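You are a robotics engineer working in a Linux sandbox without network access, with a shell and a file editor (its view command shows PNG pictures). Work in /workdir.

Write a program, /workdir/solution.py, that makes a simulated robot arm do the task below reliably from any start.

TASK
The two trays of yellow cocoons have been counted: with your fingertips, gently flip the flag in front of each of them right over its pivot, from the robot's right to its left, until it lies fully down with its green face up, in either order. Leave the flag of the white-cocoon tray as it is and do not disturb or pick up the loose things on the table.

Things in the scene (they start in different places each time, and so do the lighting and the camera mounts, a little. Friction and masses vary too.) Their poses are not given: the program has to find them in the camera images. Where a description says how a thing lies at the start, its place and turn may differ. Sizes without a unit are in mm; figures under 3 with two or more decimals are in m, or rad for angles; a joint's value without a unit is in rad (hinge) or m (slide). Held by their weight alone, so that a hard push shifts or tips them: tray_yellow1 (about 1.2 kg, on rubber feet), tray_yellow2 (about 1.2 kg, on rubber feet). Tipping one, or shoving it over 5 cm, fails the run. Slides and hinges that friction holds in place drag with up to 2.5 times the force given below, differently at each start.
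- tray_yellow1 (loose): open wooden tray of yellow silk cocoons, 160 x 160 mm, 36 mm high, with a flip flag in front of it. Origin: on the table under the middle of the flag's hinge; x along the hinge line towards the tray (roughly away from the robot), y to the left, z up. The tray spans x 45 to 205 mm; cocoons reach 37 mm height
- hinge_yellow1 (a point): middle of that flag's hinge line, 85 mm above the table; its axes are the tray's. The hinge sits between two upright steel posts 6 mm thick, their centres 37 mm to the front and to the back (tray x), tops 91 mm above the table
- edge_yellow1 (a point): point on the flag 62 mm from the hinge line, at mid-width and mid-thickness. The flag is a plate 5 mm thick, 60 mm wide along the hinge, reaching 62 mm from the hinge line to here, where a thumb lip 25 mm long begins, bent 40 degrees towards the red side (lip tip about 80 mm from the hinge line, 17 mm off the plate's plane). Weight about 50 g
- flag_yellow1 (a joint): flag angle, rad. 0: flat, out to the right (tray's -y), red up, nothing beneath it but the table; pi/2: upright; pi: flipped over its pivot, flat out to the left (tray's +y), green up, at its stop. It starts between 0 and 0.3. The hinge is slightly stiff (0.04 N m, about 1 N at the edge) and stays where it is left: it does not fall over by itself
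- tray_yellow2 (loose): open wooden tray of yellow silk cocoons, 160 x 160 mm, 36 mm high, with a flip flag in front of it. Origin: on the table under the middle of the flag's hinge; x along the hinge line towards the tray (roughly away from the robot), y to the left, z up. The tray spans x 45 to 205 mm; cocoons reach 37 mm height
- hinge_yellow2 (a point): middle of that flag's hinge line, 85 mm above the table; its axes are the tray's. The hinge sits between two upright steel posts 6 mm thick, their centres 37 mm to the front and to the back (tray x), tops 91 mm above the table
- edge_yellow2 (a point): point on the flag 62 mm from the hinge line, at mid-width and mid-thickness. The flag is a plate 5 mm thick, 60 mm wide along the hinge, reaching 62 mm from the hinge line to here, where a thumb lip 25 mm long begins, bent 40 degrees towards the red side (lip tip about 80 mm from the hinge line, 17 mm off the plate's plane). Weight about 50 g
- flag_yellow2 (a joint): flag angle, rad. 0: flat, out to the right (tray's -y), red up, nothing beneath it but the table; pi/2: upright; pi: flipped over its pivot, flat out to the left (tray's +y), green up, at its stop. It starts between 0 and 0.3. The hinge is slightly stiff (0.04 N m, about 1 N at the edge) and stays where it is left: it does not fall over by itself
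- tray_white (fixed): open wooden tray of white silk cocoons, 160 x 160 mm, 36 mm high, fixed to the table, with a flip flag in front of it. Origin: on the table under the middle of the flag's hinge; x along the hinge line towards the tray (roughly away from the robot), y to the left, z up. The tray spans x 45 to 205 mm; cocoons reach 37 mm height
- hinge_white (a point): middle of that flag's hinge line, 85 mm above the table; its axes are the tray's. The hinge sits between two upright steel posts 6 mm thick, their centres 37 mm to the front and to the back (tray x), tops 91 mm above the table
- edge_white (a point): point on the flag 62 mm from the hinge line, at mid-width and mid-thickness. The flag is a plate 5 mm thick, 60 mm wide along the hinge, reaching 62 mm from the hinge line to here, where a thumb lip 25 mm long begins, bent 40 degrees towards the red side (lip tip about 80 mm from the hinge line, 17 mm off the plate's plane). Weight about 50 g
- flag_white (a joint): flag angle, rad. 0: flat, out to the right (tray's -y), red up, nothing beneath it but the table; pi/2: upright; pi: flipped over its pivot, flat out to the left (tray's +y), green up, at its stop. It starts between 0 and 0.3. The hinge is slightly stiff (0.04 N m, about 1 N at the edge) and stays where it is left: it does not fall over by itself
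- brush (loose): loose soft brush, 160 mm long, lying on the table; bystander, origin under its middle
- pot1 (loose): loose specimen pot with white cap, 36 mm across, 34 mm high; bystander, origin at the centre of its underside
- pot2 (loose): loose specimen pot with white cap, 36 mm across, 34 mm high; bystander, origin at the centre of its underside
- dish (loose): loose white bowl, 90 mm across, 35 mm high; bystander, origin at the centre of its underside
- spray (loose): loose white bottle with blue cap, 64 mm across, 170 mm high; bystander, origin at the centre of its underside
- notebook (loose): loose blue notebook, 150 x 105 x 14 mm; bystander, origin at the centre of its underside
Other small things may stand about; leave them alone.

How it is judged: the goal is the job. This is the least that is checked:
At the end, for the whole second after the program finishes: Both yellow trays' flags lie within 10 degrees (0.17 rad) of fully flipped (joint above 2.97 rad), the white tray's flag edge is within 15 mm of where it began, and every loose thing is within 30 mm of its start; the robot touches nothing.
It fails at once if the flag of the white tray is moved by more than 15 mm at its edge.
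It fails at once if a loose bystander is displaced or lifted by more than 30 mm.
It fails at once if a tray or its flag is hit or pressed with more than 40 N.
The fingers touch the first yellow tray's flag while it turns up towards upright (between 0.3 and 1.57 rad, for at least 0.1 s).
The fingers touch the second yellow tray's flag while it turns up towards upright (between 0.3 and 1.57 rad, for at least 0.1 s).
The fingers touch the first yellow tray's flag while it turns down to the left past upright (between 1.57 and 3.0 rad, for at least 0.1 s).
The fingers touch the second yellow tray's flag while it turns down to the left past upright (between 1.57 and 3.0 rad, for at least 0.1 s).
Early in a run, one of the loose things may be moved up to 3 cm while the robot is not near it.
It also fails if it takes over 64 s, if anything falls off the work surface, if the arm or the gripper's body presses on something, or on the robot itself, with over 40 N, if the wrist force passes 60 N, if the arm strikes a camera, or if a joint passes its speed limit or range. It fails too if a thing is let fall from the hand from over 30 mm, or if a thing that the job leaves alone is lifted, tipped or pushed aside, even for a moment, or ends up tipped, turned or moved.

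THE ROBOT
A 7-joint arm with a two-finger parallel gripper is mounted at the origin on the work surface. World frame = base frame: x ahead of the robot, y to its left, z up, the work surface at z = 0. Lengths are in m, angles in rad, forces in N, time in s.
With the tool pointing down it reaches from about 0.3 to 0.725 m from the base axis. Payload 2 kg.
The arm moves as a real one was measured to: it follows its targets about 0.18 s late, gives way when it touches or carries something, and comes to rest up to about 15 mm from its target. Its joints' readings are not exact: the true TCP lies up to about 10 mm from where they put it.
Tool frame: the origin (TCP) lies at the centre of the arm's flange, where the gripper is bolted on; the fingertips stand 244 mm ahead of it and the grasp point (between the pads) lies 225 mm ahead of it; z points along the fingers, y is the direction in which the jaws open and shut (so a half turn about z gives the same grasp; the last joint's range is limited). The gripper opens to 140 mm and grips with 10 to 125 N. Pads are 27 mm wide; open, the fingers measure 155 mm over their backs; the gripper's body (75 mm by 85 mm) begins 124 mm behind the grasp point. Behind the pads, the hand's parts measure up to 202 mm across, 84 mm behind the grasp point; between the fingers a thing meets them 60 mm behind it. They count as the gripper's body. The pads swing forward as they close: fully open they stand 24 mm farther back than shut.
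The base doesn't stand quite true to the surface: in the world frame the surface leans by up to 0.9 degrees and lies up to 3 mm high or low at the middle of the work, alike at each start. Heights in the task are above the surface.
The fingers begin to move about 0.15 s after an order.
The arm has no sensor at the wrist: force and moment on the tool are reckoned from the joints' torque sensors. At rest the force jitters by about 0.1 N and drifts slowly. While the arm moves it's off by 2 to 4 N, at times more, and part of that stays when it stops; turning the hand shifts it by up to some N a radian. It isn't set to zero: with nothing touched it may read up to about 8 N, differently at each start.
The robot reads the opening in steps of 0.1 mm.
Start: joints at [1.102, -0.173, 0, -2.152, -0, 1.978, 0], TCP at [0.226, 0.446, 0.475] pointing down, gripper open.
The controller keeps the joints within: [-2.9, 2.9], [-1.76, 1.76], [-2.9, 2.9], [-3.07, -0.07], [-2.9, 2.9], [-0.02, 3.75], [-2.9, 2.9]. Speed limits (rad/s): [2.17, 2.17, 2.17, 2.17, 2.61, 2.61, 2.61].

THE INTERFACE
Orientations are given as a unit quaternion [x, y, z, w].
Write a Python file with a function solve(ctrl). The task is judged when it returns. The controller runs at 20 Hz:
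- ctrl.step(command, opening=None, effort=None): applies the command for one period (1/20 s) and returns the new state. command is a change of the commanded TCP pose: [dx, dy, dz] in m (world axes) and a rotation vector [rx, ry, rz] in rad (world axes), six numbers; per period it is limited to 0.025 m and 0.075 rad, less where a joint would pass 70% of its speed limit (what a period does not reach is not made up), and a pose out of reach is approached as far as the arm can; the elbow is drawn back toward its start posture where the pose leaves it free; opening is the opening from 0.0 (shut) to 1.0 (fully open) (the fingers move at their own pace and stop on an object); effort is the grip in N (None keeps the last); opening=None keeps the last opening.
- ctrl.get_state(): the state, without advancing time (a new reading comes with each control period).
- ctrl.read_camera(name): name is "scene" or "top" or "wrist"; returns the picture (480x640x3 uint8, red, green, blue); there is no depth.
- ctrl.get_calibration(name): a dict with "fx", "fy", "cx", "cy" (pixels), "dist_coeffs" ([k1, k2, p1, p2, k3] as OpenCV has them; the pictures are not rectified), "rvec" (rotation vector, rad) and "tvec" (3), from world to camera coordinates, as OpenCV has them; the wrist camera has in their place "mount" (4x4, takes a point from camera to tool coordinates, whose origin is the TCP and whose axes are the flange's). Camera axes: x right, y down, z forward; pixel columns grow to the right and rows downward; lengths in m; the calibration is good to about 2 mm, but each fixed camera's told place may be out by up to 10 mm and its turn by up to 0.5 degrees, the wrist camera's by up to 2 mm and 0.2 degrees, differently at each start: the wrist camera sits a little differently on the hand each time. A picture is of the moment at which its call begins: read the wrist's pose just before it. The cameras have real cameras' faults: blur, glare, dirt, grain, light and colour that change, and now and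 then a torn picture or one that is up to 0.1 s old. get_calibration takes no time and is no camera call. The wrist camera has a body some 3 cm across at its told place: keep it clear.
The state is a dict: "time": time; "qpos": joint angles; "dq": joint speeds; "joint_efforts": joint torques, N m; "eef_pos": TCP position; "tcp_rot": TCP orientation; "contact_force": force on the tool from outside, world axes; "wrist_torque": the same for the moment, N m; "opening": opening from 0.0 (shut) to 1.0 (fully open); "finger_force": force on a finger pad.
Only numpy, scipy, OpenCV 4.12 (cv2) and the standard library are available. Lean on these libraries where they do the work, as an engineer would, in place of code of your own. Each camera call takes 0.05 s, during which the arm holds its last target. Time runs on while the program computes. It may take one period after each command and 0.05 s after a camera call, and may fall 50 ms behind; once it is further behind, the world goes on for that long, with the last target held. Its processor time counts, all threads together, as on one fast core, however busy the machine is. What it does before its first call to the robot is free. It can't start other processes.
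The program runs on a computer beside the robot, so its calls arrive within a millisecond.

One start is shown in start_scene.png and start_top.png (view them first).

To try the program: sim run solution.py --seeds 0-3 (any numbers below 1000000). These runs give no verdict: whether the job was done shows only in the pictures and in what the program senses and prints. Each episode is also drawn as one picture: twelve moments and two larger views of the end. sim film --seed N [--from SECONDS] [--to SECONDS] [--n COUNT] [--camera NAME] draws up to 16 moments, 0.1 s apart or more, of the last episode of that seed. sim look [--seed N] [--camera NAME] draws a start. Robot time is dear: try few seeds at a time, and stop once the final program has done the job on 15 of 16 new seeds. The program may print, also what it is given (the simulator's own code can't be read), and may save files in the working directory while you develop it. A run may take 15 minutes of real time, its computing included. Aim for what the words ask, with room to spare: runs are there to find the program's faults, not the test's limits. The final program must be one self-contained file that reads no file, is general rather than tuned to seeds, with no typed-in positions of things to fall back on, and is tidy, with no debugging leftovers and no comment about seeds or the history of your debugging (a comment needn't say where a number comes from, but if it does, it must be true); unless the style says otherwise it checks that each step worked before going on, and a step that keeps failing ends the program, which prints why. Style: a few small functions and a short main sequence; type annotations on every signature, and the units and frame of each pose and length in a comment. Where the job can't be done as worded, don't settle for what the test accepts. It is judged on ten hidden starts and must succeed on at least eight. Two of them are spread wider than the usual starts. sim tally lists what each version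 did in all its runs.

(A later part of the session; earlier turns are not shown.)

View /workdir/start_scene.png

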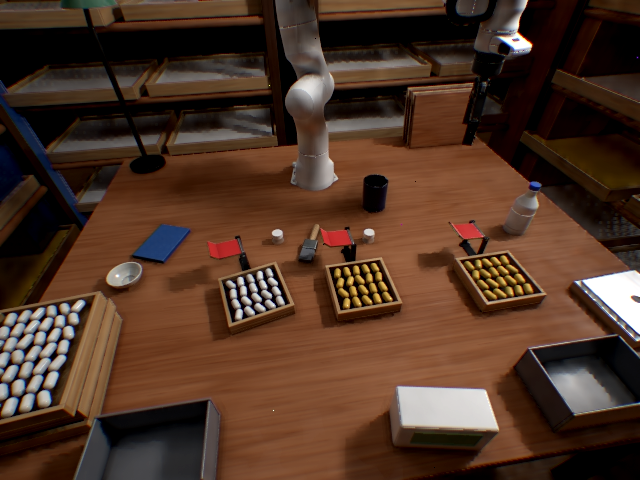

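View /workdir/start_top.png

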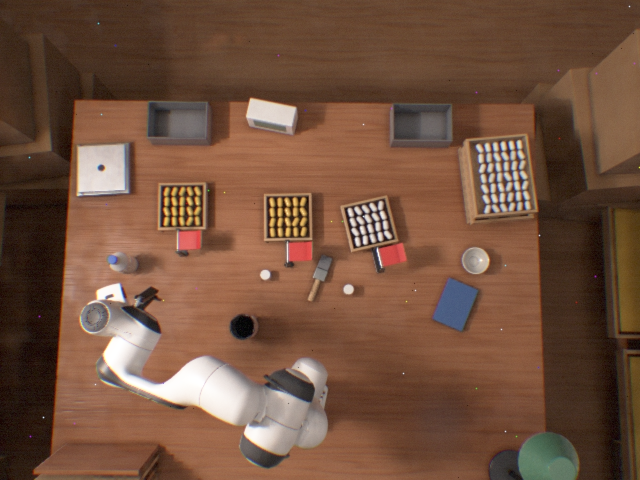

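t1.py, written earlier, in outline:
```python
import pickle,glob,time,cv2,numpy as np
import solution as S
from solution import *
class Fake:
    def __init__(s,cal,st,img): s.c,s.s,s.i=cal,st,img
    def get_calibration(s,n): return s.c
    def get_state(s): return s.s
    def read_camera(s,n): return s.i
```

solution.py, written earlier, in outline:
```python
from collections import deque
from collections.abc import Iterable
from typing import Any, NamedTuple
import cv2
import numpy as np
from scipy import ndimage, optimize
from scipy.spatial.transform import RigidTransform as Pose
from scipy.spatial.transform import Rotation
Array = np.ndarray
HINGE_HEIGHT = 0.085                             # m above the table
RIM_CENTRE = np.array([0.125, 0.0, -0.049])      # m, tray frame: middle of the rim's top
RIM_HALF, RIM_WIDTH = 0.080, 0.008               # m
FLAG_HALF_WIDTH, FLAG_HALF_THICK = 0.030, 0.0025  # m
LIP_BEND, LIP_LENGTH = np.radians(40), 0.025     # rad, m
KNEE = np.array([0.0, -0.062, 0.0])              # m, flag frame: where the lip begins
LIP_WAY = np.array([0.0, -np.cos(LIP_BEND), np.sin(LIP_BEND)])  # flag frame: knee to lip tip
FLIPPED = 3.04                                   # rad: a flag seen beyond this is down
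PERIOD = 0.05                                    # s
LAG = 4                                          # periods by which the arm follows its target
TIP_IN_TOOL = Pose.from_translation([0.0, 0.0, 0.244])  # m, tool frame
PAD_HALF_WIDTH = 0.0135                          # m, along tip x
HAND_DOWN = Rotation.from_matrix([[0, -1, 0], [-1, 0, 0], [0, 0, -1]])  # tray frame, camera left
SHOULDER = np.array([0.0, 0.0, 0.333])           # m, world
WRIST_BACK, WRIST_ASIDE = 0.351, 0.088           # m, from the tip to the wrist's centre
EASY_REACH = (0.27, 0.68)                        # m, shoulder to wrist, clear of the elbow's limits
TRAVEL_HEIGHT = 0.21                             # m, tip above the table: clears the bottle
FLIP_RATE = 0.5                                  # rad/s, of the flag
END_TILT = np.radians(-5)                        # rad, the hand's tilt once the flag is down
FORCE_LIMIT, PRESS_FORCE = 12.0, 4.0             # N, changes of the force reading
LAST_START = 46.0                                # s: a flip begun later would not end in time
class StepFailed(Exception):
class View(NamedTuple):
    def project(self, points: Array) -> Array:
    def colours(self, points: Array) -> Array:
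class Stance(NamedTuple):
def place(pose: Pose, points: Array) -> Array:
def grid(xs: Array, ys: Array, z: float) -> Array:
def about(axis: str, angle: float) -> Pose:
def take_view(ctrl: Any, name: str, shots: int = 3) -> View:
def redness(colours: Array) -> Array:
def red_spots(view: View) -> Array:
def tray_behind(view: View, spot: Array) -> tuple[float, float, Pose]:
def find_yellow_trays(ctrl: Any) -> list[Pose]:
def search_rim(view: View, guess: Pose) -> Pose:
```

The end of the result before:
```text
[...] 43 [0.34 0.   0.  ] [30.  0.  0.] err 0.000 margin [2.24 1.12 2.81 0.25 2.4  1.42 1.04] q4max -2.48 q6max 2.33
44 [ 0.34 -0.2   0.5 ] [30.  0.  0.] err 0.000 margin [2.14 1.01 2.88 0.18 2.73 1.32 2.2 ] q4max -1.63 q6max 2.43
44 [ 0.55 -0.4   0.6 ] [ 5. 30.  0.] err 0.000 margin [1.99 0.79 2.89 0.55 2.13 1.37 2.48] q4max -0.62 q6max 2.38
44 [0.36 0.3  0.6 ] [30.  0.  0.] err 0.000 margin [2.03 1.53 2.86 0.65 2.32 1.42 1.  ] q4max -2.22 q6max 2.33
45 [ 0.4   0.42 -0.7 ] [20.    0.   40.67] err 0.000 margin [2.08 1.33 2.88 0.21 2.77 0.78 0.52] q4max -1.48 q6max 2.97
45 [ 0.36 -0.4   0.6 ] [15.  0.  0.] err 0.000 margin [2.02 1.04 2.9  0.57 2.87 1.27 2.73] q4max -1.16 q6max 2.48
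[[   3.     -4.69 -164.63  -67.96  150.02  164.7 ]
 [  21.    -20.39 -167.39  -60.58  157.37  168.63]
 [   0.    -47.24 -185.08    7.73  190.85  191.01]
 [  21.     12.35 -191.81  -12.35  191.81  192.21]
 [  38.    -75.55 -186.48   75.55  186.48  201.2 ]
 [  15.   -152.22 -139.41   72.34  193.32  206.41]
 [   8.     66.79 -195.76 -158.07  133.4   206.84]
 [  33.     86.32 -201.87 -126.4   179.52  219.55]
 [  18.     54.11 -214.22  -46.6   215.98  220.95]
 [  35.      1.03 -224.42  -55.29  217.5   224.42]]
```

```bash
cd /workdir; cat > wrap.txt <<'E'


import pickle as _pk, time as _tm
_L=dict(steps=[],views=[],marks=[])
_step,_meas,_swing,_solve,_move=Arm.step,measure_tray,swing,solve,Arm.move
def _s(self,goal):
    _step(self,goal);_L['steps'].append((goal.as_matrix(),self.ctrl.get_state(),self.error))
def _m(ctrl,g):
    try: t,v=_meas(ctrl,g)
    except StepFailed:
        v=take_view(ctrl,'wrist');_L['views'].append((v.image.astype(np.uint8),v.matrix,v.distortion,v.camera.as_matrix(),g.as_matrix(),g.as_matrix()));raise
    _L['views'].append((v.image.astype(np.uint8),v.matrix,v.distortion,v.camera.as_matrix(),t.as_matrix(),g.as_matrix()))
    d=g.inv()*t
    print('t=%.1f'%ctrl.get_state()['time'],'moved',(d.translation*1000).round(1),np.degrees(d.rotation.as_rotvec()).round(1),'z %.1f'%(t.translation[2]*1000));return t,v
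def _w(arm,tray,stance,start):
    a=len(_L['steps']);print('stance',np.degrees(stance).round(),start)
    try:_swing(arm,tray,stance,start)
    finally:_L['marks'].append((a,len(_L['steps']),tray.as_matrix(),tuple(stance)))
Arm.step,measure_tray,swing=_s,_m,_w
def solve(ctrl):
    try:_solve(ctrl)
    finally:
        f='data/run_%d.pkl'%_tm.time_ns();_pk.dump(_L,open(f,'wb'));print(f)
E
cat solution.py wrap.txt > dbg.py; sim run dbg.py --seeds 0-1
```

```text
seed 0: ran (51.56 s, 1.36 s of it while the program computed)
  peaks (forces smoothed over 0.04 s; joint_speed as a share of its limit): {'wrist_N': 11.96, 'joint_speed': 0.38}
  printed:
    t=5.8 moved [ -1.8 -20.5   6.1] [-0.4  0.2  2.7] z 91.1
    t=8.7 moved [-4.8  2.3 -6. ] [-0.2  0.3  0.3] z 85.1
    stance [30.  0.  0.] 0.0
    The flag resisted; drawing back.
    t=17.2 moved [ 4.7 -2.8  4.9] [ 0.2 -0.4 -0.3] z 90.0
    Flag at [0.53 0.06] m seen at 1.68 rad.
    t=19.6 moved [-4.5  4.2 -5. ] [-0.4  0.2  0.3] z 85.0
    stance [30.  0.  0.] 1.3849999999999998
    t=30.6 moved [ 4.2 -4.7  5.6] [ 0.4 -0.1 -0.4] z 90.6
    Flag at [0.53 0.06] m seen at 3.14 rad.
    t=34.5 moved [ -2.7 -14.1   2.3] [-0.8  0.8 -2.9] z 87.3
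    t=37.3 moved [-1.9  2.9 -5.7] [0.1 0.4 0.2] z 81.7
    stance [30.  0.  0.] 0.0
    t=50.1 moved [2.8 0.6 5.2] [-0.  -0.4 -0.9] z 86.8
    Flag at [ 0.46 -0.35] m seen at 3.15 rad.
    Both yellow trays' flags are flipped.
    data/run_1799214577007203436.pkl
seed 1: ran (48.52 s, 1.37 s of it while the program computed)
  peaks (forces smoothed over 0.04 s; joint_speed as a share of its limit): {'wrist_N': 12.31, 'joint_speed': 0.55}
  printed:
    t=4.1 moved [ -9.1 -38.1   4.9] [-0.7  0.5 -2.4] z 89.9
    t=6.9 moved [-2.9  4.1 -5. ] [-0.1  0.4  0.1] z 84.9
    stance [30.  0.  0.] 0.0
    t=19.4 moved [ 2.1 -3.6  2.8] [-0.1 -0.7 -0.2] z 87.7
    Flag at [ 0.43 -0.02] m seen at 3.15 rad.
    t=22.5 moved [ -0.5 -33.2   2.3] [-0.9  0.7 -4. ] z 87.3
    t=25.4 moved [ 0.2  5.5 -3.4] [-0.1  0.7  0.2] z 83.9
    stance [30.  0.  0.] 0.0
    The flag resisted; drawing back.
    t=34.3 moved [ 1.3 -3.9  2.5] [-0.1 -0.8 -0.1] z 86.4
    Flag at [ 0.41 -0.28] m seen at 2.18 rad.
    t=37.2 moved [-1.4  2.9 -2.6] [0.  0.7 0.1] z 83.8
    stance [30.  0.  0.] 1.8799999999999997
    t=47.1 moved [ 0.2 -3.2  2.5] [-0.1 -0.7 -0.1] z 86.3
    Flag at [ 0.41 -0.28] m seen at 3.14 rad.
    Both yellow trays' flags are flipped.
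    data/run_1799214575631150872.pkl
seed 0 drawn, picture: /workdir/pics/film_7_0.png
seed 1 drawn, picture: /workdir/pics/film_7_1.png
2 run
```

```bash
cd /workdir; cat > an.py <<'E'
import pickle,sys,glob,numpy as np,cv2
from solution import *
from t1 import draw
np.set_printoptions(precision=1,suppress=True,linewidth=190)
def load(f): return pickle.load(open(f,'rb'))
def views(L): return [(View(v[0].astype(np.float32),v[1],v[2],Pose.from_matrix(v[3])),Pose.from_matrix(v[4]),Pose.from_matrix(v[5])) for v in L['views']]
def trace(L,k,ev=3):
    a,b,T,s=L['marks'][k];T=Pose.from_matrix(T);F0=None
    for i in range(a,b,ev):
        g,st,e=L['steps'][i];tip=T.inv()*flange_pose(st)*TIP_IN_TOOL;g=T.inv()*Pose.from_matrix(g)
        F=T.rotation.inv().apply(np.mean([x[1]['contact_force'] for x in L['steps'][i-2:i+1]],0));F0=F if F0 is None else F0
        print('%.2f'%st['time'],'goal',g.translation*1000,'tip',tip.translation*1000,'err',T.rotation.inv().apply(e)*1000,'rot',np.degrees((tip.rotation*g.rotation.inv()).as_rotvec()),'F',F-F0)
def sheet(L,name):
    O=[]
    for v,t,g in views(L):
        a=flag_angle(v,t);im=draw(v,t,a)[40:680,440:1200];im=cv2.resize(im,(480,404),interpolation=cv2.INTER_AREA);cv2.putText(im,'%.2f'%a,(5,25),0,.8,(255,255,255),2);O.append(im)
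    O+=[O[0]*0]*(-len(O)%4);cv2.imwrite(name,np.vstack([np.hstack(O[i:i+4]) for i in range(0,len(O),4)]))
E
python3 -c "
from an import *
L=load('data/run_1799214577007203436.pkl');trace(L,0);print();trace(L,2);sheet(L,'m.png')"
```

View /workdir/m.png

```bash
cd /workdir; sim film --seed 0 --from 10.5 --to 15 --n 16 --camera wrist; sim tally
```

```text
8.70 goal [   3.9 -124.2   24.9] tip [   6.7 -120.7   26. ] err [-2.7 -3.5 -1. ] rot [ 1.   0.1 -0.2] F [0. 0. 0.]
8.85 goal [   2.6 -122.3   23.8] tip [   6.5 -123.2   26. ] err [-2.6 -2.5 -1. ] rot [ 1.1  0.  -0.5] F [ 0.8  1.1 -0.5]
9.00 goal [   0.8 -119.7   22.2] tip [   5.  -125.1   24.9] err [-2.6  2.1 -1.2] rot [ 1.3 -0.1 -0.8] F [ 0.  -0.6 -0. ]
9.15 goal [   0.  -118.5   21.5] tip [   1.2 -118.7   22.8] err [-1.1  1.  -0.8] rot [ 1.6  0.2 -0.4] F [ 0.6  0.1 -0.9]
9.30 goal [   0.  -117.5   19.8] tip [  -0.1 -113.4   21.8] err [ 0.2 -4.4 -0.3] rot [1.6 0.3 0. ] F [0.9 0.5 0.3]
9.45 goal [   0.  -114.8   15.1] tip [  -0.1 -116.2   21.4] err [-0.  -3.4 -0.8] rot [ 1.5  0.2 -0.1] F [ 1.2  0.6 -0.5]
9.60 goal [   0.  -110.8    8.1] tip [  -0.4 -118.3   19. ] err [ 0.2  2.5 -3.4] rot [ 1.3  0.2 -0.4] F [ 0.9 -0.3 -0.3]
9.75 goal [   0.  -106.    -0.2] tip [  -2.  -112.1   11.1] err [ 1.3  2.7 -3.6] rot [ 0.9  0.1 -0.1] F [ 0.6 -1.4  0.1]
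9.90 goal [   0.  -101.2   -8.5] tip [  -3.5 -104.4    0.8] err [ 3.2 -1.2 -1.6] rot [0.4 0.2 0.3] F [1.2 0.7 1. ]
10.05 goal [  0.  -97.1 -15.5] tip [  -2.5 -101.9   -8.1] err [ 3.  -0.4 -0.4] rot [0.1 0.3 0.4] F [ 0.3  0.6 -0.2]
10.20 goal [  0.  -94.4 -20.2] tip [  -1.4 -100.2  -15.5] err [ 1.6  2.7 -0.2] rot [-0.2  0.4  0.5] F [1.2 0.3 0.7]
10.35 goal [  0.  -93.5 -21.8] tip [ -1.4 -95.6 -21.2] err [1.3 2.2 0.6] rot [-0.4  0.4  0.8] F [ 1.  -0.1  0.3]
10.50 goal [  0.  -93.5 -21.8] tip [ -1.4 -92.5 -23.1] err [ 1.5 -0.6  1.3] rot [-0.4  0.4  1. ] F [ 0.9  1.8 -0.7]
10.65 goal [  0.  -93.5 -21.8] tip [ -1.2 -93.4 -23.2] err [ 1.2 -0.7  1.3] rot [-0.4  0.3  0.9] F [1.  0.9 0.2]
10.80 goal [  0.  -93.5 -21.8] tip [ -1.2 -95.  -23.1] err [1.2 1.2 1.3] rot [-0.4  0.3  0.7] F [0.7 0.7 0.6]
10.95 goal [  0.  -93.5 -21.8] tip [ -0.8 -94.1 -22.9] err [1.  1.2 1.2] rot [-0.4  0.3  0.7] F [0.6 0.9 0.2]
11.10 goal [  0.  -93.5 -21.8] tip [ -0.3 -92.6 -22.8] err [ 0.4 -0.6  1. ] rot [-0.3  0.2  0.8] F [ 0.9  0.3 -1.2]
11.25 goal [  0.  -93.1 -21.3] tip [ -0.2 -93.3 -22.7] err [ 0.2 -0.7  0.9] rot [-0.3  0.2  0.7] F [-0.1 -0.  -1.5]
11.40 goal [  0.  -92.  -19.8] tip [ -0.2 -94.4 -22.6] err [0.2 1.  1. ] rot [-0.3  0.2  0.6] F [-0.9  0.3 -1.1]
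11.55 goal [  0.  -90.1 -17.3] tip [  0.1 -92.6 -22.3] err [0.  1.1 2. ] rot [-0.2  0.2  0.7] F [ 0.   0.6 -1. ]
11.70 goal [  0.  -87.4 -13.8] tip [  1.1 -89.8 -20.4] err [-0.6 -0.3  3.1] rot [-0.2 -0.   1. ] F [ 0.8  0.4 -0.1]
11.85 goal [ -0.  -83.9  -9.3] tip [  3.5 -88.8 -15.6] err [-2.6  0.6  2.5] rot [-0.3 -0.6  1.1] F [ 1.4  0.2 -1.2]
12.00 goal [  0.  -79.5  -3.9] tip [  5.2 -86.7  -9.7] err [-5.1  2.8  0.7] rot [-0.4 -1.1  1.2] F [ 2.2 -0.2 -0.9]
12.15 goal [  0.  -77.3   0.5] tip [  2.6 -80.7  -4.8] err [-3.8  1.9  0.5] rot [-0.3 -1.1  1.2] F [ 1.4 -0.  -0.6]
12.30 goal [ -0.  -75.5   4.8] tip [  0.  -76.5   0.1] err [-0.5 -0.3  0.8] rot [-0.2 -1.1  1.1] F [ 0.1  1.5 -0.5]
12.45 goal [  0.  -73.3   9.6] tip [  0.2 -75.5   5.2] err [-0.1 -0.4 -0.3] rot [-0.2 -1.1  0.9] F [ 0.5  0.7 -0.4]
12.60 goal [  0.  -71.1  14.3] tip [ -0.  -74.4   8.9] err [-0.1  0.8  0.3] rot [-0.1 -1.   0.7] F [ 2.2  0.7 -0.3]
12.75 goal [  0.  -69.4  18.7] tip [ -0.1 -72.7  12.4] err [-0.   1.6  1.6] rot [-0.  -0.9  0.4] F [ 0.8 -0.1 -1.3]
12.90 goal [  0.  -67.1  23.3] tip [ -0.2 -70.4  17.3] err [0.1 1.3 1.8] rot [ 0.1 -0.8  0.3] F [ 1.2 -0.7 -1.8]
13.05 goal [  0.  -64.3  28. ] tip [ -0.2 -67.8  23.3] err [0.1 0.6 0.4] rot [ 0.1 -0.8  0.1] F [ 1.1 -1.4 -1.4]
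13.20 goal [  0.  -61.   32.6] tip [ -0.2 -65.3  28.2] err [ 0.2  0.7 -0.3] rot [ 0.2 -0.8 -0. ] F [ 0.4 -1.3 -1.6]
13.35 goal [  0.  -57.   37.1] tip [ -0.2 -62.6  32.4] err [0.2 1.4 0.1] rot [ 0.2 -0.8 -0.1] F [-1.  -3.2 -1.3]
13.50 goal [  0.  -52.5  41.4] tip [ -0.2 -58.9  37.5] err [ 0.2  1.9 -0.1] rot [ 0.2 -0.8 -0.2] F [-1.9 -2.4  0.1]
13.65 goal [  0.  -47.4  45.3] tip [ -0.1 -53.7  43.2] err [ 0.2  1.5 -1.4] rot [ 0.4 -0.8 -0.2] F [-0.8 -4.1  0.2]
13.80 goal [  0.  -41.9  49.1] tip [  0.2 -47.8  48.3] err [-0.   0.8 -2.7] rot [ 2.  -0.7 -0.2] F [-1.1 -4.3  2. ]
13.95 goal [  0.  -36.1  52.3] tip [ -0.  -41.4  53. ] err [-0.1  0.1 -3.5] rot [ 3.  -0.5 -0.1] F [-2.8 -3.8  3.9]
14.10 goal [  0.  -29.8  54.9] tip [  0.3 -33.1  57.8] err [-0.2 -2.3 -5.1] rot [ 3.5 -0.3  0.1] F [-0.4 -3.5  4.4]
14.25 goal [  0.  -23.3  56.9] tip [  0.7 -26.3  60.8] err [-0.6 -3.7 -5.8] rot [ 3.7 -0.1  0.2] F [-1.5 -3.3  5.9]
14.40 goal [  0.  -16.6  58.1] tip [  1.  -21.3  62.5] err [-0.9 -2.5 -5.7] rot [ 3.8 -0.1  0.2] F [-1.2 -4.2  8.3]
14.55 goal [ 0.  -9.8 58.5] tip [  1.3 -14.4  64.1] err [-1.2 -1.7 -5.9] rot [ 3.8 -0.2  0.1] F [-2.3 -3.6 10.3]
14.70 goal [  1.3 -17.5  67.3] tip [ 1.5 -4.6 65.2] err [-0.2 -6.7 -0.9] rot [-1.6 -0.1  0. ] F [-0.3 -1.5  7.8]
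14.85 goal [  1.3 -24.3  74.1] tip [ 1.1 -5.4 64.3] err [ -0.4 -13.2   0.4] rot [-2.3 -0.1  0.1] F [0.9 0.9 3.4]
15.00 goal [  1.3 -29.2  79. ] tip [  0.6 -23.1  62. ] err [ 0.9 -5.3  9.6] rot [-3.   0.2 -1. ] F [ 0.3  0.9 -0.2]
15.15 goal [  1.2 -29.6  83.7] tip [ -0.7 -32.5  67.8] err [ 1.6  3.5 13.4] rot [-3.   0.4 -1.6] F [-0.  -1.7 -0.2]
15.30 goal [  1.1 -29.9 102. ] tip [ -0.5 -28.5  83.2] err [2.1 0.5 3. ] rot [-2.7  0.  -0.9] F [ 0.9 -0.8  0. ]
15.45 goal [  0.9 -30.1 120.3] tip [  0.5 -26.3  99.1] err [ 0.8 -3.2  0.8] rot [-2.4 -0.4 -0.3] F [ 0.6  0.8 -0.4]

37.33 goal [   1.2 -124.7   25.2] tip [   3.3 -121.6   26.5] err [-2.  -3.  -1.3] rot [ 1.3 -0.4  0.3] F [0. 0. 0.]
37.48 goal [   0.8 -122.6   24. ] tip [   1.6 -124.    26. ] err [-1.2 -2.1 -1. ] rot [ 1.1 -0.4  0.2] F [ 1.  -0.4  1.2]
37.62 goal [   0.3 -119.8   22.3] tip [  -0.3 -125.8   25.1] err [ 1.   2.4 -1. ] rot [ 1.  -0.5  0. ] F [-0.2 -0.6  0.3]
37.77 goal [   0.  -118.5   21.5] tip [   1.4 -120.9   22.5] err [-0.2  2.4 -0.7] rot [ 1.2 -0.7  0.3] F [-0.8 -1.3  1.3]
37.92 goal [   0.  -117.6   19.9] tip [   1.9 -116.1   20.2] err [-2.1 -1.6  0.8] rot [ 1.2 -0.6  0.6] F [-0.   0.7  0. ]
38.08 goal [   0.  -115.1   15.6] tip [  -0.3 -117.1   19.9] err [-0.4 -1.6  1. ] rot [ 0.9 -0.5  0.7] F [-0.7  0.6 -0.2]
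38.23 goal [   0.  -111.3    9. ] tip [  -0.7 -117.7   18.2] err [ 0.9  2.  -2. ] rot [ 0.8 -0.5  0.5] F [ 0.9 -1.5  0.7]
38.38 goal [   0.  -106.8    1.2] tip [   1.3 -112.4   10.1] err [-0.7  2.1 -2.1] rot [ 0.8 -0.6  0.5] F [0.9 0.5 1.3]
38.52 goal [   0.  -102.1   -6.9] tip [   1.3 -105.6   -0.9] err [-1.7 -0.8  1.3] rot [ 0.9 -0.5  0.4] F [0.5 1.  0.3]
38.67 goal [  0. -98. -14.] tip [  -0.5 -102.    -8.2] err [-0.  -0.8  2.1] rot [ 0.9 -0.3  0.3] F [-0.8  0.7 -0. ]
38.83 goal [  0.  -95.  -19.2] tip [ -0.5 -99.1 -12.1] err [ 0.8  0.9 -1. ] rot [ 0.9 -0.4  0.3] F [-0.1 -0.2  0.6]
38.98 goal [  0.  -93.6 -21.7] tip [  0.4 -94.8 -18. ] err [-0.2  0.4 -2. ] rot [ 0.8 -0.5  0.3] F [-0.   1.   0.9]
39.12 goal [  0.  -93.5 -21.8] tip [ -0.6 -92.  -23.7] err [ 0.1 -1.3  1.2] rot [ 0.8 -0.3  0.2] F [-1.   1.2  0.5]
39.27 goal [  0.  -93.5 -21.8] tip [ -1.1 -92.4 -23.9] err [ 1.1 -1.4  2.6] rot [ 0.7 -0.3  0.3] F [-0.8  0.6 -0. ]
39.42 goal [  0.  -93.5 -21.8] tip [ -0.4 -93.6 -21.1] err [ 0.7 -0.3  0.2] rot [ 0.4 -0.5  0.3] F [-0.4  0.8  0.5]
39.58 goal [  0.  -93.4 -21.8] tip [ -0.1 -93.7 -20.1] err [ 0.1  0.4 -1.7] rot [ 0.3 -0.5  0.4] F [-0.6  0.7  0.2]
39.73 goal [  0.  -92.8 -20.9] tip [ -0.9 -92.9 -21. ] err [ 0.6 -0.3 -1.2] rot [ 0.3 -0.4  0.5] F [-0.9  0.9  1. ]
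39.88 goal [  0.  -91.4 -19.1] tip [ -0.9 -92.3 -21.3] err [ 1.  -0.6 -0. ] rot [ 0.4 -0.4  0.5] F [-0.5  0.9  1.2]
40.02 goal [  0.  -89.3 -16.2] tip [ -0.2 -91.3 -20.6] err [ 0.6 -0.3  1.2] rot [ 0.4 -0.5  0.6] F [-0.1  0.6 -0.1]
40.17 goal [  0.  -86.3 -12.4] tip [  1.5 -90.4 -17.8] err [-0.8  0.6  1.8] rot [ 0.3 -0.7  0.8] F [-0.7  0.4 -0.4]
40.33 goal [  0.  -82.5  -7.6] tip [  2.5 -88.5 -12.8] err [-2.5  2.   0.8] rot [ 0.1 -0.9  0.7] F [ 0.1 -0.4 -0.2]
40.48 goal [  0.  -78.2  -2.2] tip [  0.7 -83.7  -7.4] err [-1.4  1.7 -0.1] rot [ 0.1 -0.8  0.8] F [-0.7  0.4  0.2]
40.62 goal [  0.  -76.8   1.9] tip [ -0.4 -80.2  -2.4] err [ 0.4  0.8 -0. ] rot [-0.  -0.7  0.7] F [ 0.3  0.1 -0.1]
40.77 goal [  0.  -74.8   6.4] tip [ -0.3 -79.4   1.1] err [0.3 2.4 0.4] rot [-0.2 -0.7  0.5] F [-1.2 -1.4 -0.6]
40.92 goal [  0.  -72.4  11.3] tip [ -0.3 -78.6   4.6] err [0.3 3.4 1.6] rot [-0.4 -0.7  0.4] F [-2.5 -2.4 -0.2]
41.08 goal [  0.  -70.6  15.7] tip [ -0.2 -76.9   9.9] err [0.2 4.3 1.7] rot [-0.7 -0.7  0.3] F [-2.1 -2.7 -0.1]
41.23 goal [  0.  -68.7  20.2] tip [ -0.3 -74.4  16.3] err [0.3 4.2 0.2] rot [-1.  -0.8  0.2] F [-1.2 -3.5 -0. ]
41.38 goal [  0.  -66.2  24.9] tip [  0.  -71.2  21.6] err [ 0.2  3.  -1.4] rot [-1.1 -0.8  0.2] F [-1.5 -3.7  0.9]
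41.52 goal [  0.  -63.3  29.5] tip [  0.3 -67.7  24.2] err [-0.3  1.7 -0.3] rot [-1.2 -0.7  0.2] F [-2.1 -2.7  0.1]
41.67 goal [  0.  -59.7  34.1] tip [  0.1 -64.8  27.1] err [-0.2  1.4  2.2] rot [-1.1 -0.5  0.2] F [-1.7 -3.  -0.2]
41.83 goal [  0.  -55.5  38.5] tip [  0.  -61.2  33.6] err [-0.   1.7  1.5] rot [-1.1 -0.4  0.3] F [-1.  -3.4 -0. ]
41.98 goal [  0.  -50.8  42.7] tip [  0.  -56.3  40.3] err [-0.   0.8 -1.2] rot [-1.1 -0.3  0.4] F [-0.4 -3.   1.1]
42.12 goal [  0.  -45.6  46.6] tip [ -0.1 -52.6  44.3] err [-0.   1.2 -1.9] rot [-0.5 -0.3  0.4] F [-0.7 -3.4  1.1]
42.27 goal [  0.  -40.   50.2] tip [ -0.  -47.9  48.5] err [ 0.1  2.5 -1.5] rot [ 1.  -0.2  0.4] F [-0.1 -5.6  2.4]
42.42 goal [  0.  -34.   53.3] tip [  0.3 -39.   55.2] err [-0.2  0.5 -3.9] rot [ 2.1 -0.1  0.3] F [-1.5 -5.6  4.7]
42.58 goal [  0.  -27.7  55.7] tip [  0.5 -29.1  60.4] err [-0.4 -4.1 -6.8] rot [ 2.8 -0.1  0.3] F [-2.  -4.7  7.2]
42.73 goal [  0.  -21.1  57.4] tip [  0.9 -24.2  62. ] err [-0.7 -4.4 -6.8] rot [ 3.1 -0.2  0.2] F [-1.8 -3.7  8. ]
42.88 goal [  0.  -14.3  58.3] tip [  1.8 -20.2  60.7] err [-1.4 -1.4 -4.2] rot [ 3.2 -0.4  0. ] F [-1.6 -3.8 10.7]
43.02 goal [ 0.  -7.6 58.5] tip [  2.1 -12.2  62.7] err [-1.9 -1.  -4. ] rot [ 3.4 -0.4 -0. ] F [-1.8 -4.4 10.2]
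43.17 goal [ 0. -1. 58.] tip [ 2.4 -0.3 63.5] err [-2.3 -5.5 -5. ] rot [ 3.5 -0.4 -0. ] F [-0.6 -1.3 11.7]
43.33 goal [ 0.   5.4 56.8] tip [ 2.6  9.1 61.9] err [-2.6 -9.9 -4.4] rot [ 3.8 -0.5  0. ] F [-0.   1.3 10.3]
43.48 goal [ 0.  11.5 54.9] tip [-1.1  7.  50.4] err [-1.2 -5.3  1.2] rot [ 3.1 -0.   0.2] F [-0.5  0.5  3.5]
43.62 goal [ 0.  17.2 52.5] tip [-4.   7.4 40.1] err [ 4.   3.7 14.3] rot [2.9 0.6 0.1] F [-1.4 -2.6  2.2]
43.77 goal [ 0.  22.4 49.6] tip [-1.3 17.2 47.1] err [2.6 2.1 9.7] rot [2.6 0.9 0.3] F [-0.9 -2.3  0.6]
43.92 goal [ 0.  27.1 46.3] tip [ 1.4 27.6 54.5] err [-1.  -4.2 -2.8] rot [2.2 0.7 0.4] F [ 0.4 -1.7  2. ]
44.08 goal [ 0.  31.3 42.8] tip [ 0.4 30.4 47.2] err [-1.1 -4.4 -3.5] rot [2.1 0.5 0.2] F [-0.3 -1.2  4.4]
44.23 goal [ 0.  34.9 39.1] tip [-2.1 30.9 36.2] err [ 1.5 -0.5  4.9] rot [2.2 0.6 0.1] F [-0.2 -0.7  3.2]
44.38 goal [ 0.  38.  35.3] tip [-1.5 34.4 35.1] err [1.8 0.6 5.8] rot [2.1 0.8 0.1] F [-1.2 -2.2  2. ]
44.52 goal [ 0.  40.6 31.6] tip [-0.3 38.9 37.7] err [ 0.7 -0.4 -0.6] rot [1.7 0.8 0.1] F [-0.8 -1.5  2.6]
44.67 goal [ 0.  42.7 28.1] tip [ 0.  42.2 33.4] err [ 0.1 -1.2 -2.8] rot [1.5 0.6 0. ] F [-0.8 -1.7  4. ]
44.83 goal [ 0.  44.4 24.7] tip [-0.3 45.2 26.2] err [ 0.1 -2.4  0.9] rot [ 1.5  0.5 -0. ] F [ 0.1 -0.5  3.3]
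44.98 goal [ 0.  45.7 21.6] tip [-0.8 45.6 22.8] err [ 0.7 -1.7  2.3] rot [ 1.4  0.5 -0.1] F [ 0.8 -0.3  3. ]
45.12 goal [ 0.  46.7 18.8] tip [-0.7 45.9 21.9] err [ 0.7 -0.4  0.4] rot [ 1.2  0.6 -0.1] F [ 0.4 -1.4  3.2]
45.27 goal [ 0.  47.5 16.4] tip [-0.5 46.7 19.4] err [ 0.5  0.  -0.8] rot [ 1.   0.6 -0.1] F [ 0.1 -1.3  3.8]
45.42 goal [ 0.  48.  14.4] tip [-0.3 47.6 16.3] err [ 0.4 -0.1 -0.1] rot [ 0.7  0.4 -0.1] F [-0.3 -1.3  3.9]
45.58 goal [ 0.  48.4 12.8] tip [-0.2 47.9 14.2] err [ 0.2 -0.   0.3] rot [ 0.5  0.3 -0.2] F [-0.1 -1.2  3.7]
45.73 goal [ 0.  48.6 11.7] tip [-0.1 48.2 13. ] err [ 0.1  0.2 -0.1] rot [ 0.3  0.3 -0.2] F [-0.3 -1.2  4.4]
45.88 goal [ 0.  48.7 11. ] tip [ 0.1 48.3 12. ] err [ 0.1  0.3 -0.2] rot [ 0.2  0.2 -0.2] F [-0.8 -0.5  5.5]
46.02 goal [ 0.  48.8 10.7] tip [ 0.1 48.3 12.1] err [-0.1  0.4 -0.9] rot [-0.   0.2 -0.2] F [-1.1 -0.   5.6]
46.17 goal [ 0.  48.7  9.7] tip [ 0.1 48.3 12. ] err [-0.1  0.4 -1.3] rot [-0.1  0.2 -0.2] F [-1.  -0.5  7. ]
46.33 goal [ 0.  48.6  8.2] tip [ 0.1 48.4 12. ] err [-0.1  0.4 -1.7] rot [-0.2  0.2 -0.2] F [-1.3 -0.5  8.2]
46.48 goal [ 0.  48.6  6.7] tip [ 0.1 48.4 11.8] err [-0.1  0.3 -3.2] rot [-0.2  0.1 -0.2] F [-2.1 -0.8  9.6]
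46.62 goal [ 0.1 47.7 13.8] tip [ 0.1 48.4 11.9] err [0. 0. 0.] rot [-0.  -0.1  0. ] F [-2.  -0.6 11.2]
46.77 goal [ 0.1 45.  22. ] tip [ 0.1 48.3 12.1] err [ 0.  -0.1  0.3] rot [-0.1 -0.1  0. ] F [-1.1 -0.1  8.3]
46.92 goal [ 0.1 42.2 30.3] tip [ 0.2 47.1 12.7] err [-0.1 -2.   6.5] rot [-0.1 -0.1 -0.1] F [-0.4  0.5  4.6]
47.08 goal [ 0.1 41.5 33.2] tip [-1.2 41.1 18.7] err [ 0.5 -0.3 12.4] rot [-0.3 -0.3 -0.6] F [-0.3  0.3  1.9]
47.23 goal [-0.2 41.4 46.4] tip [-3.2 38.3 32.7] err [3.  3.  4.7] rot [-0.6 -0.4 -0.9] F [-1.1 -1.5  2.8]
47.38 goal [-0.7 41.  71.1] tip [-2.  40.7 47.1] err [ 2.6  1.9 -2.3] rot [-0.8 -0.6 -0.7] F [-1.2 -1.1  3.4]
47.52 goal [-1.2 40.6 99.1] tip [-1.2 41.9 62.2] err [ 0.8 -0.9  5.9] rot [-1.  -0.4 -0.6] F [-0.6 -0.4  0.8]
47.67 goal [ -1.6  40.4 120.7] tip [-1.7 38.2 91.8] err [0.5 1.  9.9] rot [-1.3 -0.2 -1.1] F [-0.6 -0.8  1.6]
47.83 goal [ -1.8  40.2 128.9] tip [ -2.2  35.9 127.7] err [ 0.5  4.4 -2.3] rot [-1.6 -0.5 -1.4] F [-0.7 -0.9  4.3]
```

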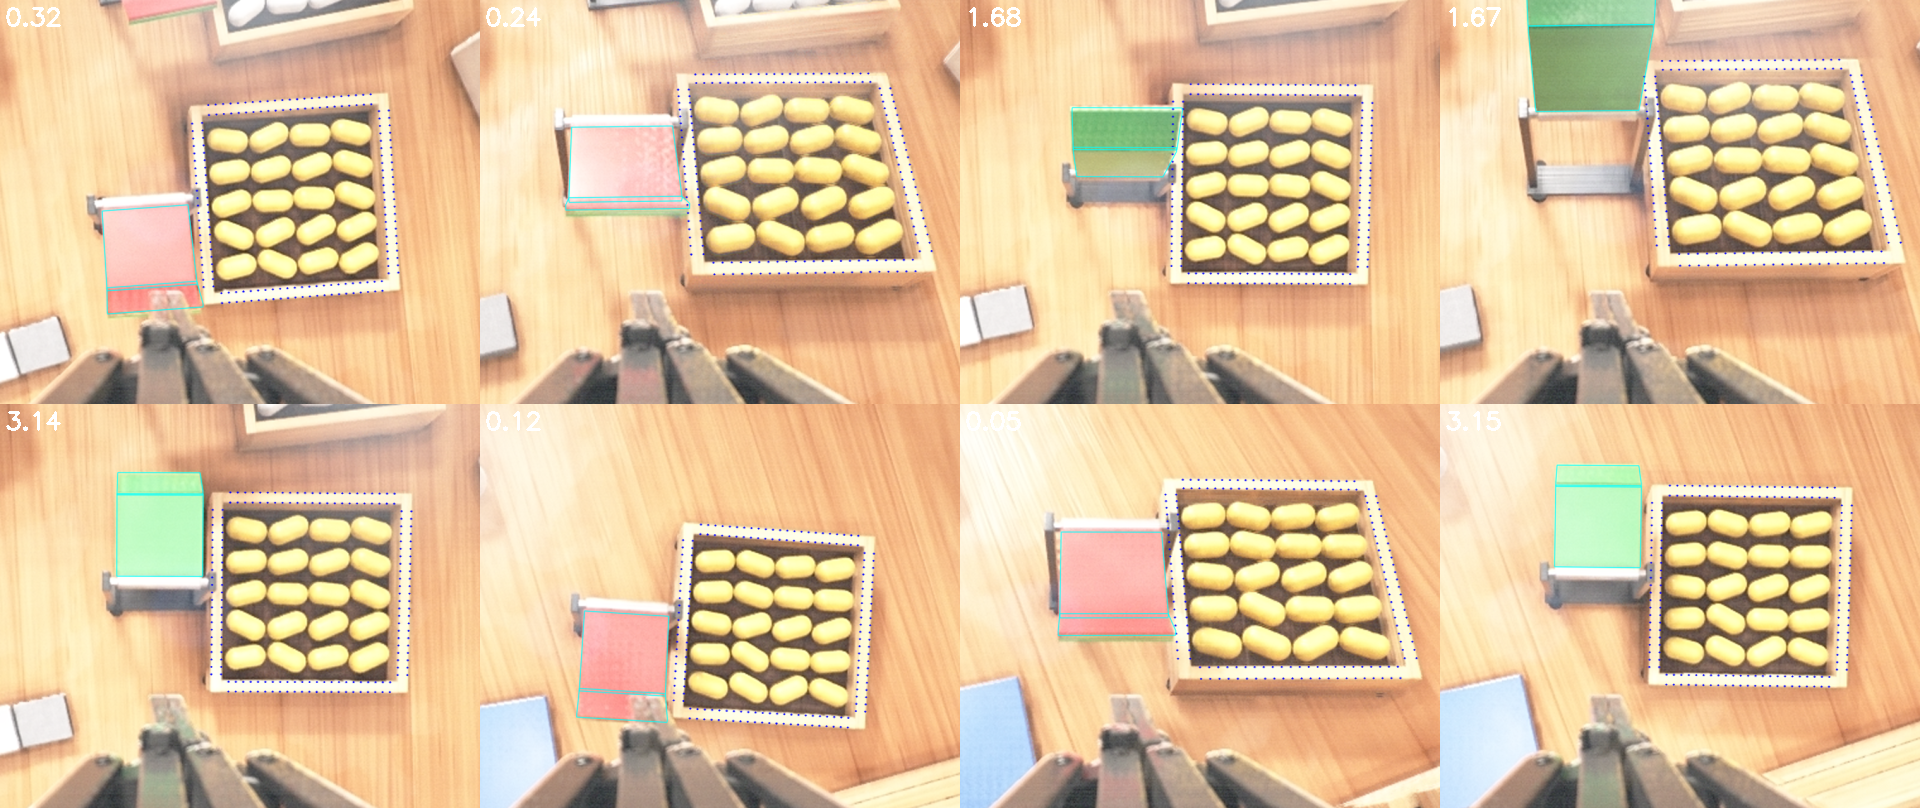

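```text
picture: /workdir/pics/part_0_0.png
version 1, probe.py: 2 runs, on seeds 0-1; peak wrist force 0 N, highest fall 0 mm, largest shift of a thing to be left alone 0 mm
version 2, probe2.py: 3 runs, on seeds 0-2; peak wrist force 3 N, highest fall 0 mm, largest shift of a thing to be left alone 0 mm
version 3, dbg.py: 2 runs, on seeds 0-1; peak wrist force 12 N, highest fall 0 mm, largest shift of a thing to be left alone 0 mm
The program as it stands hasn't run.
```

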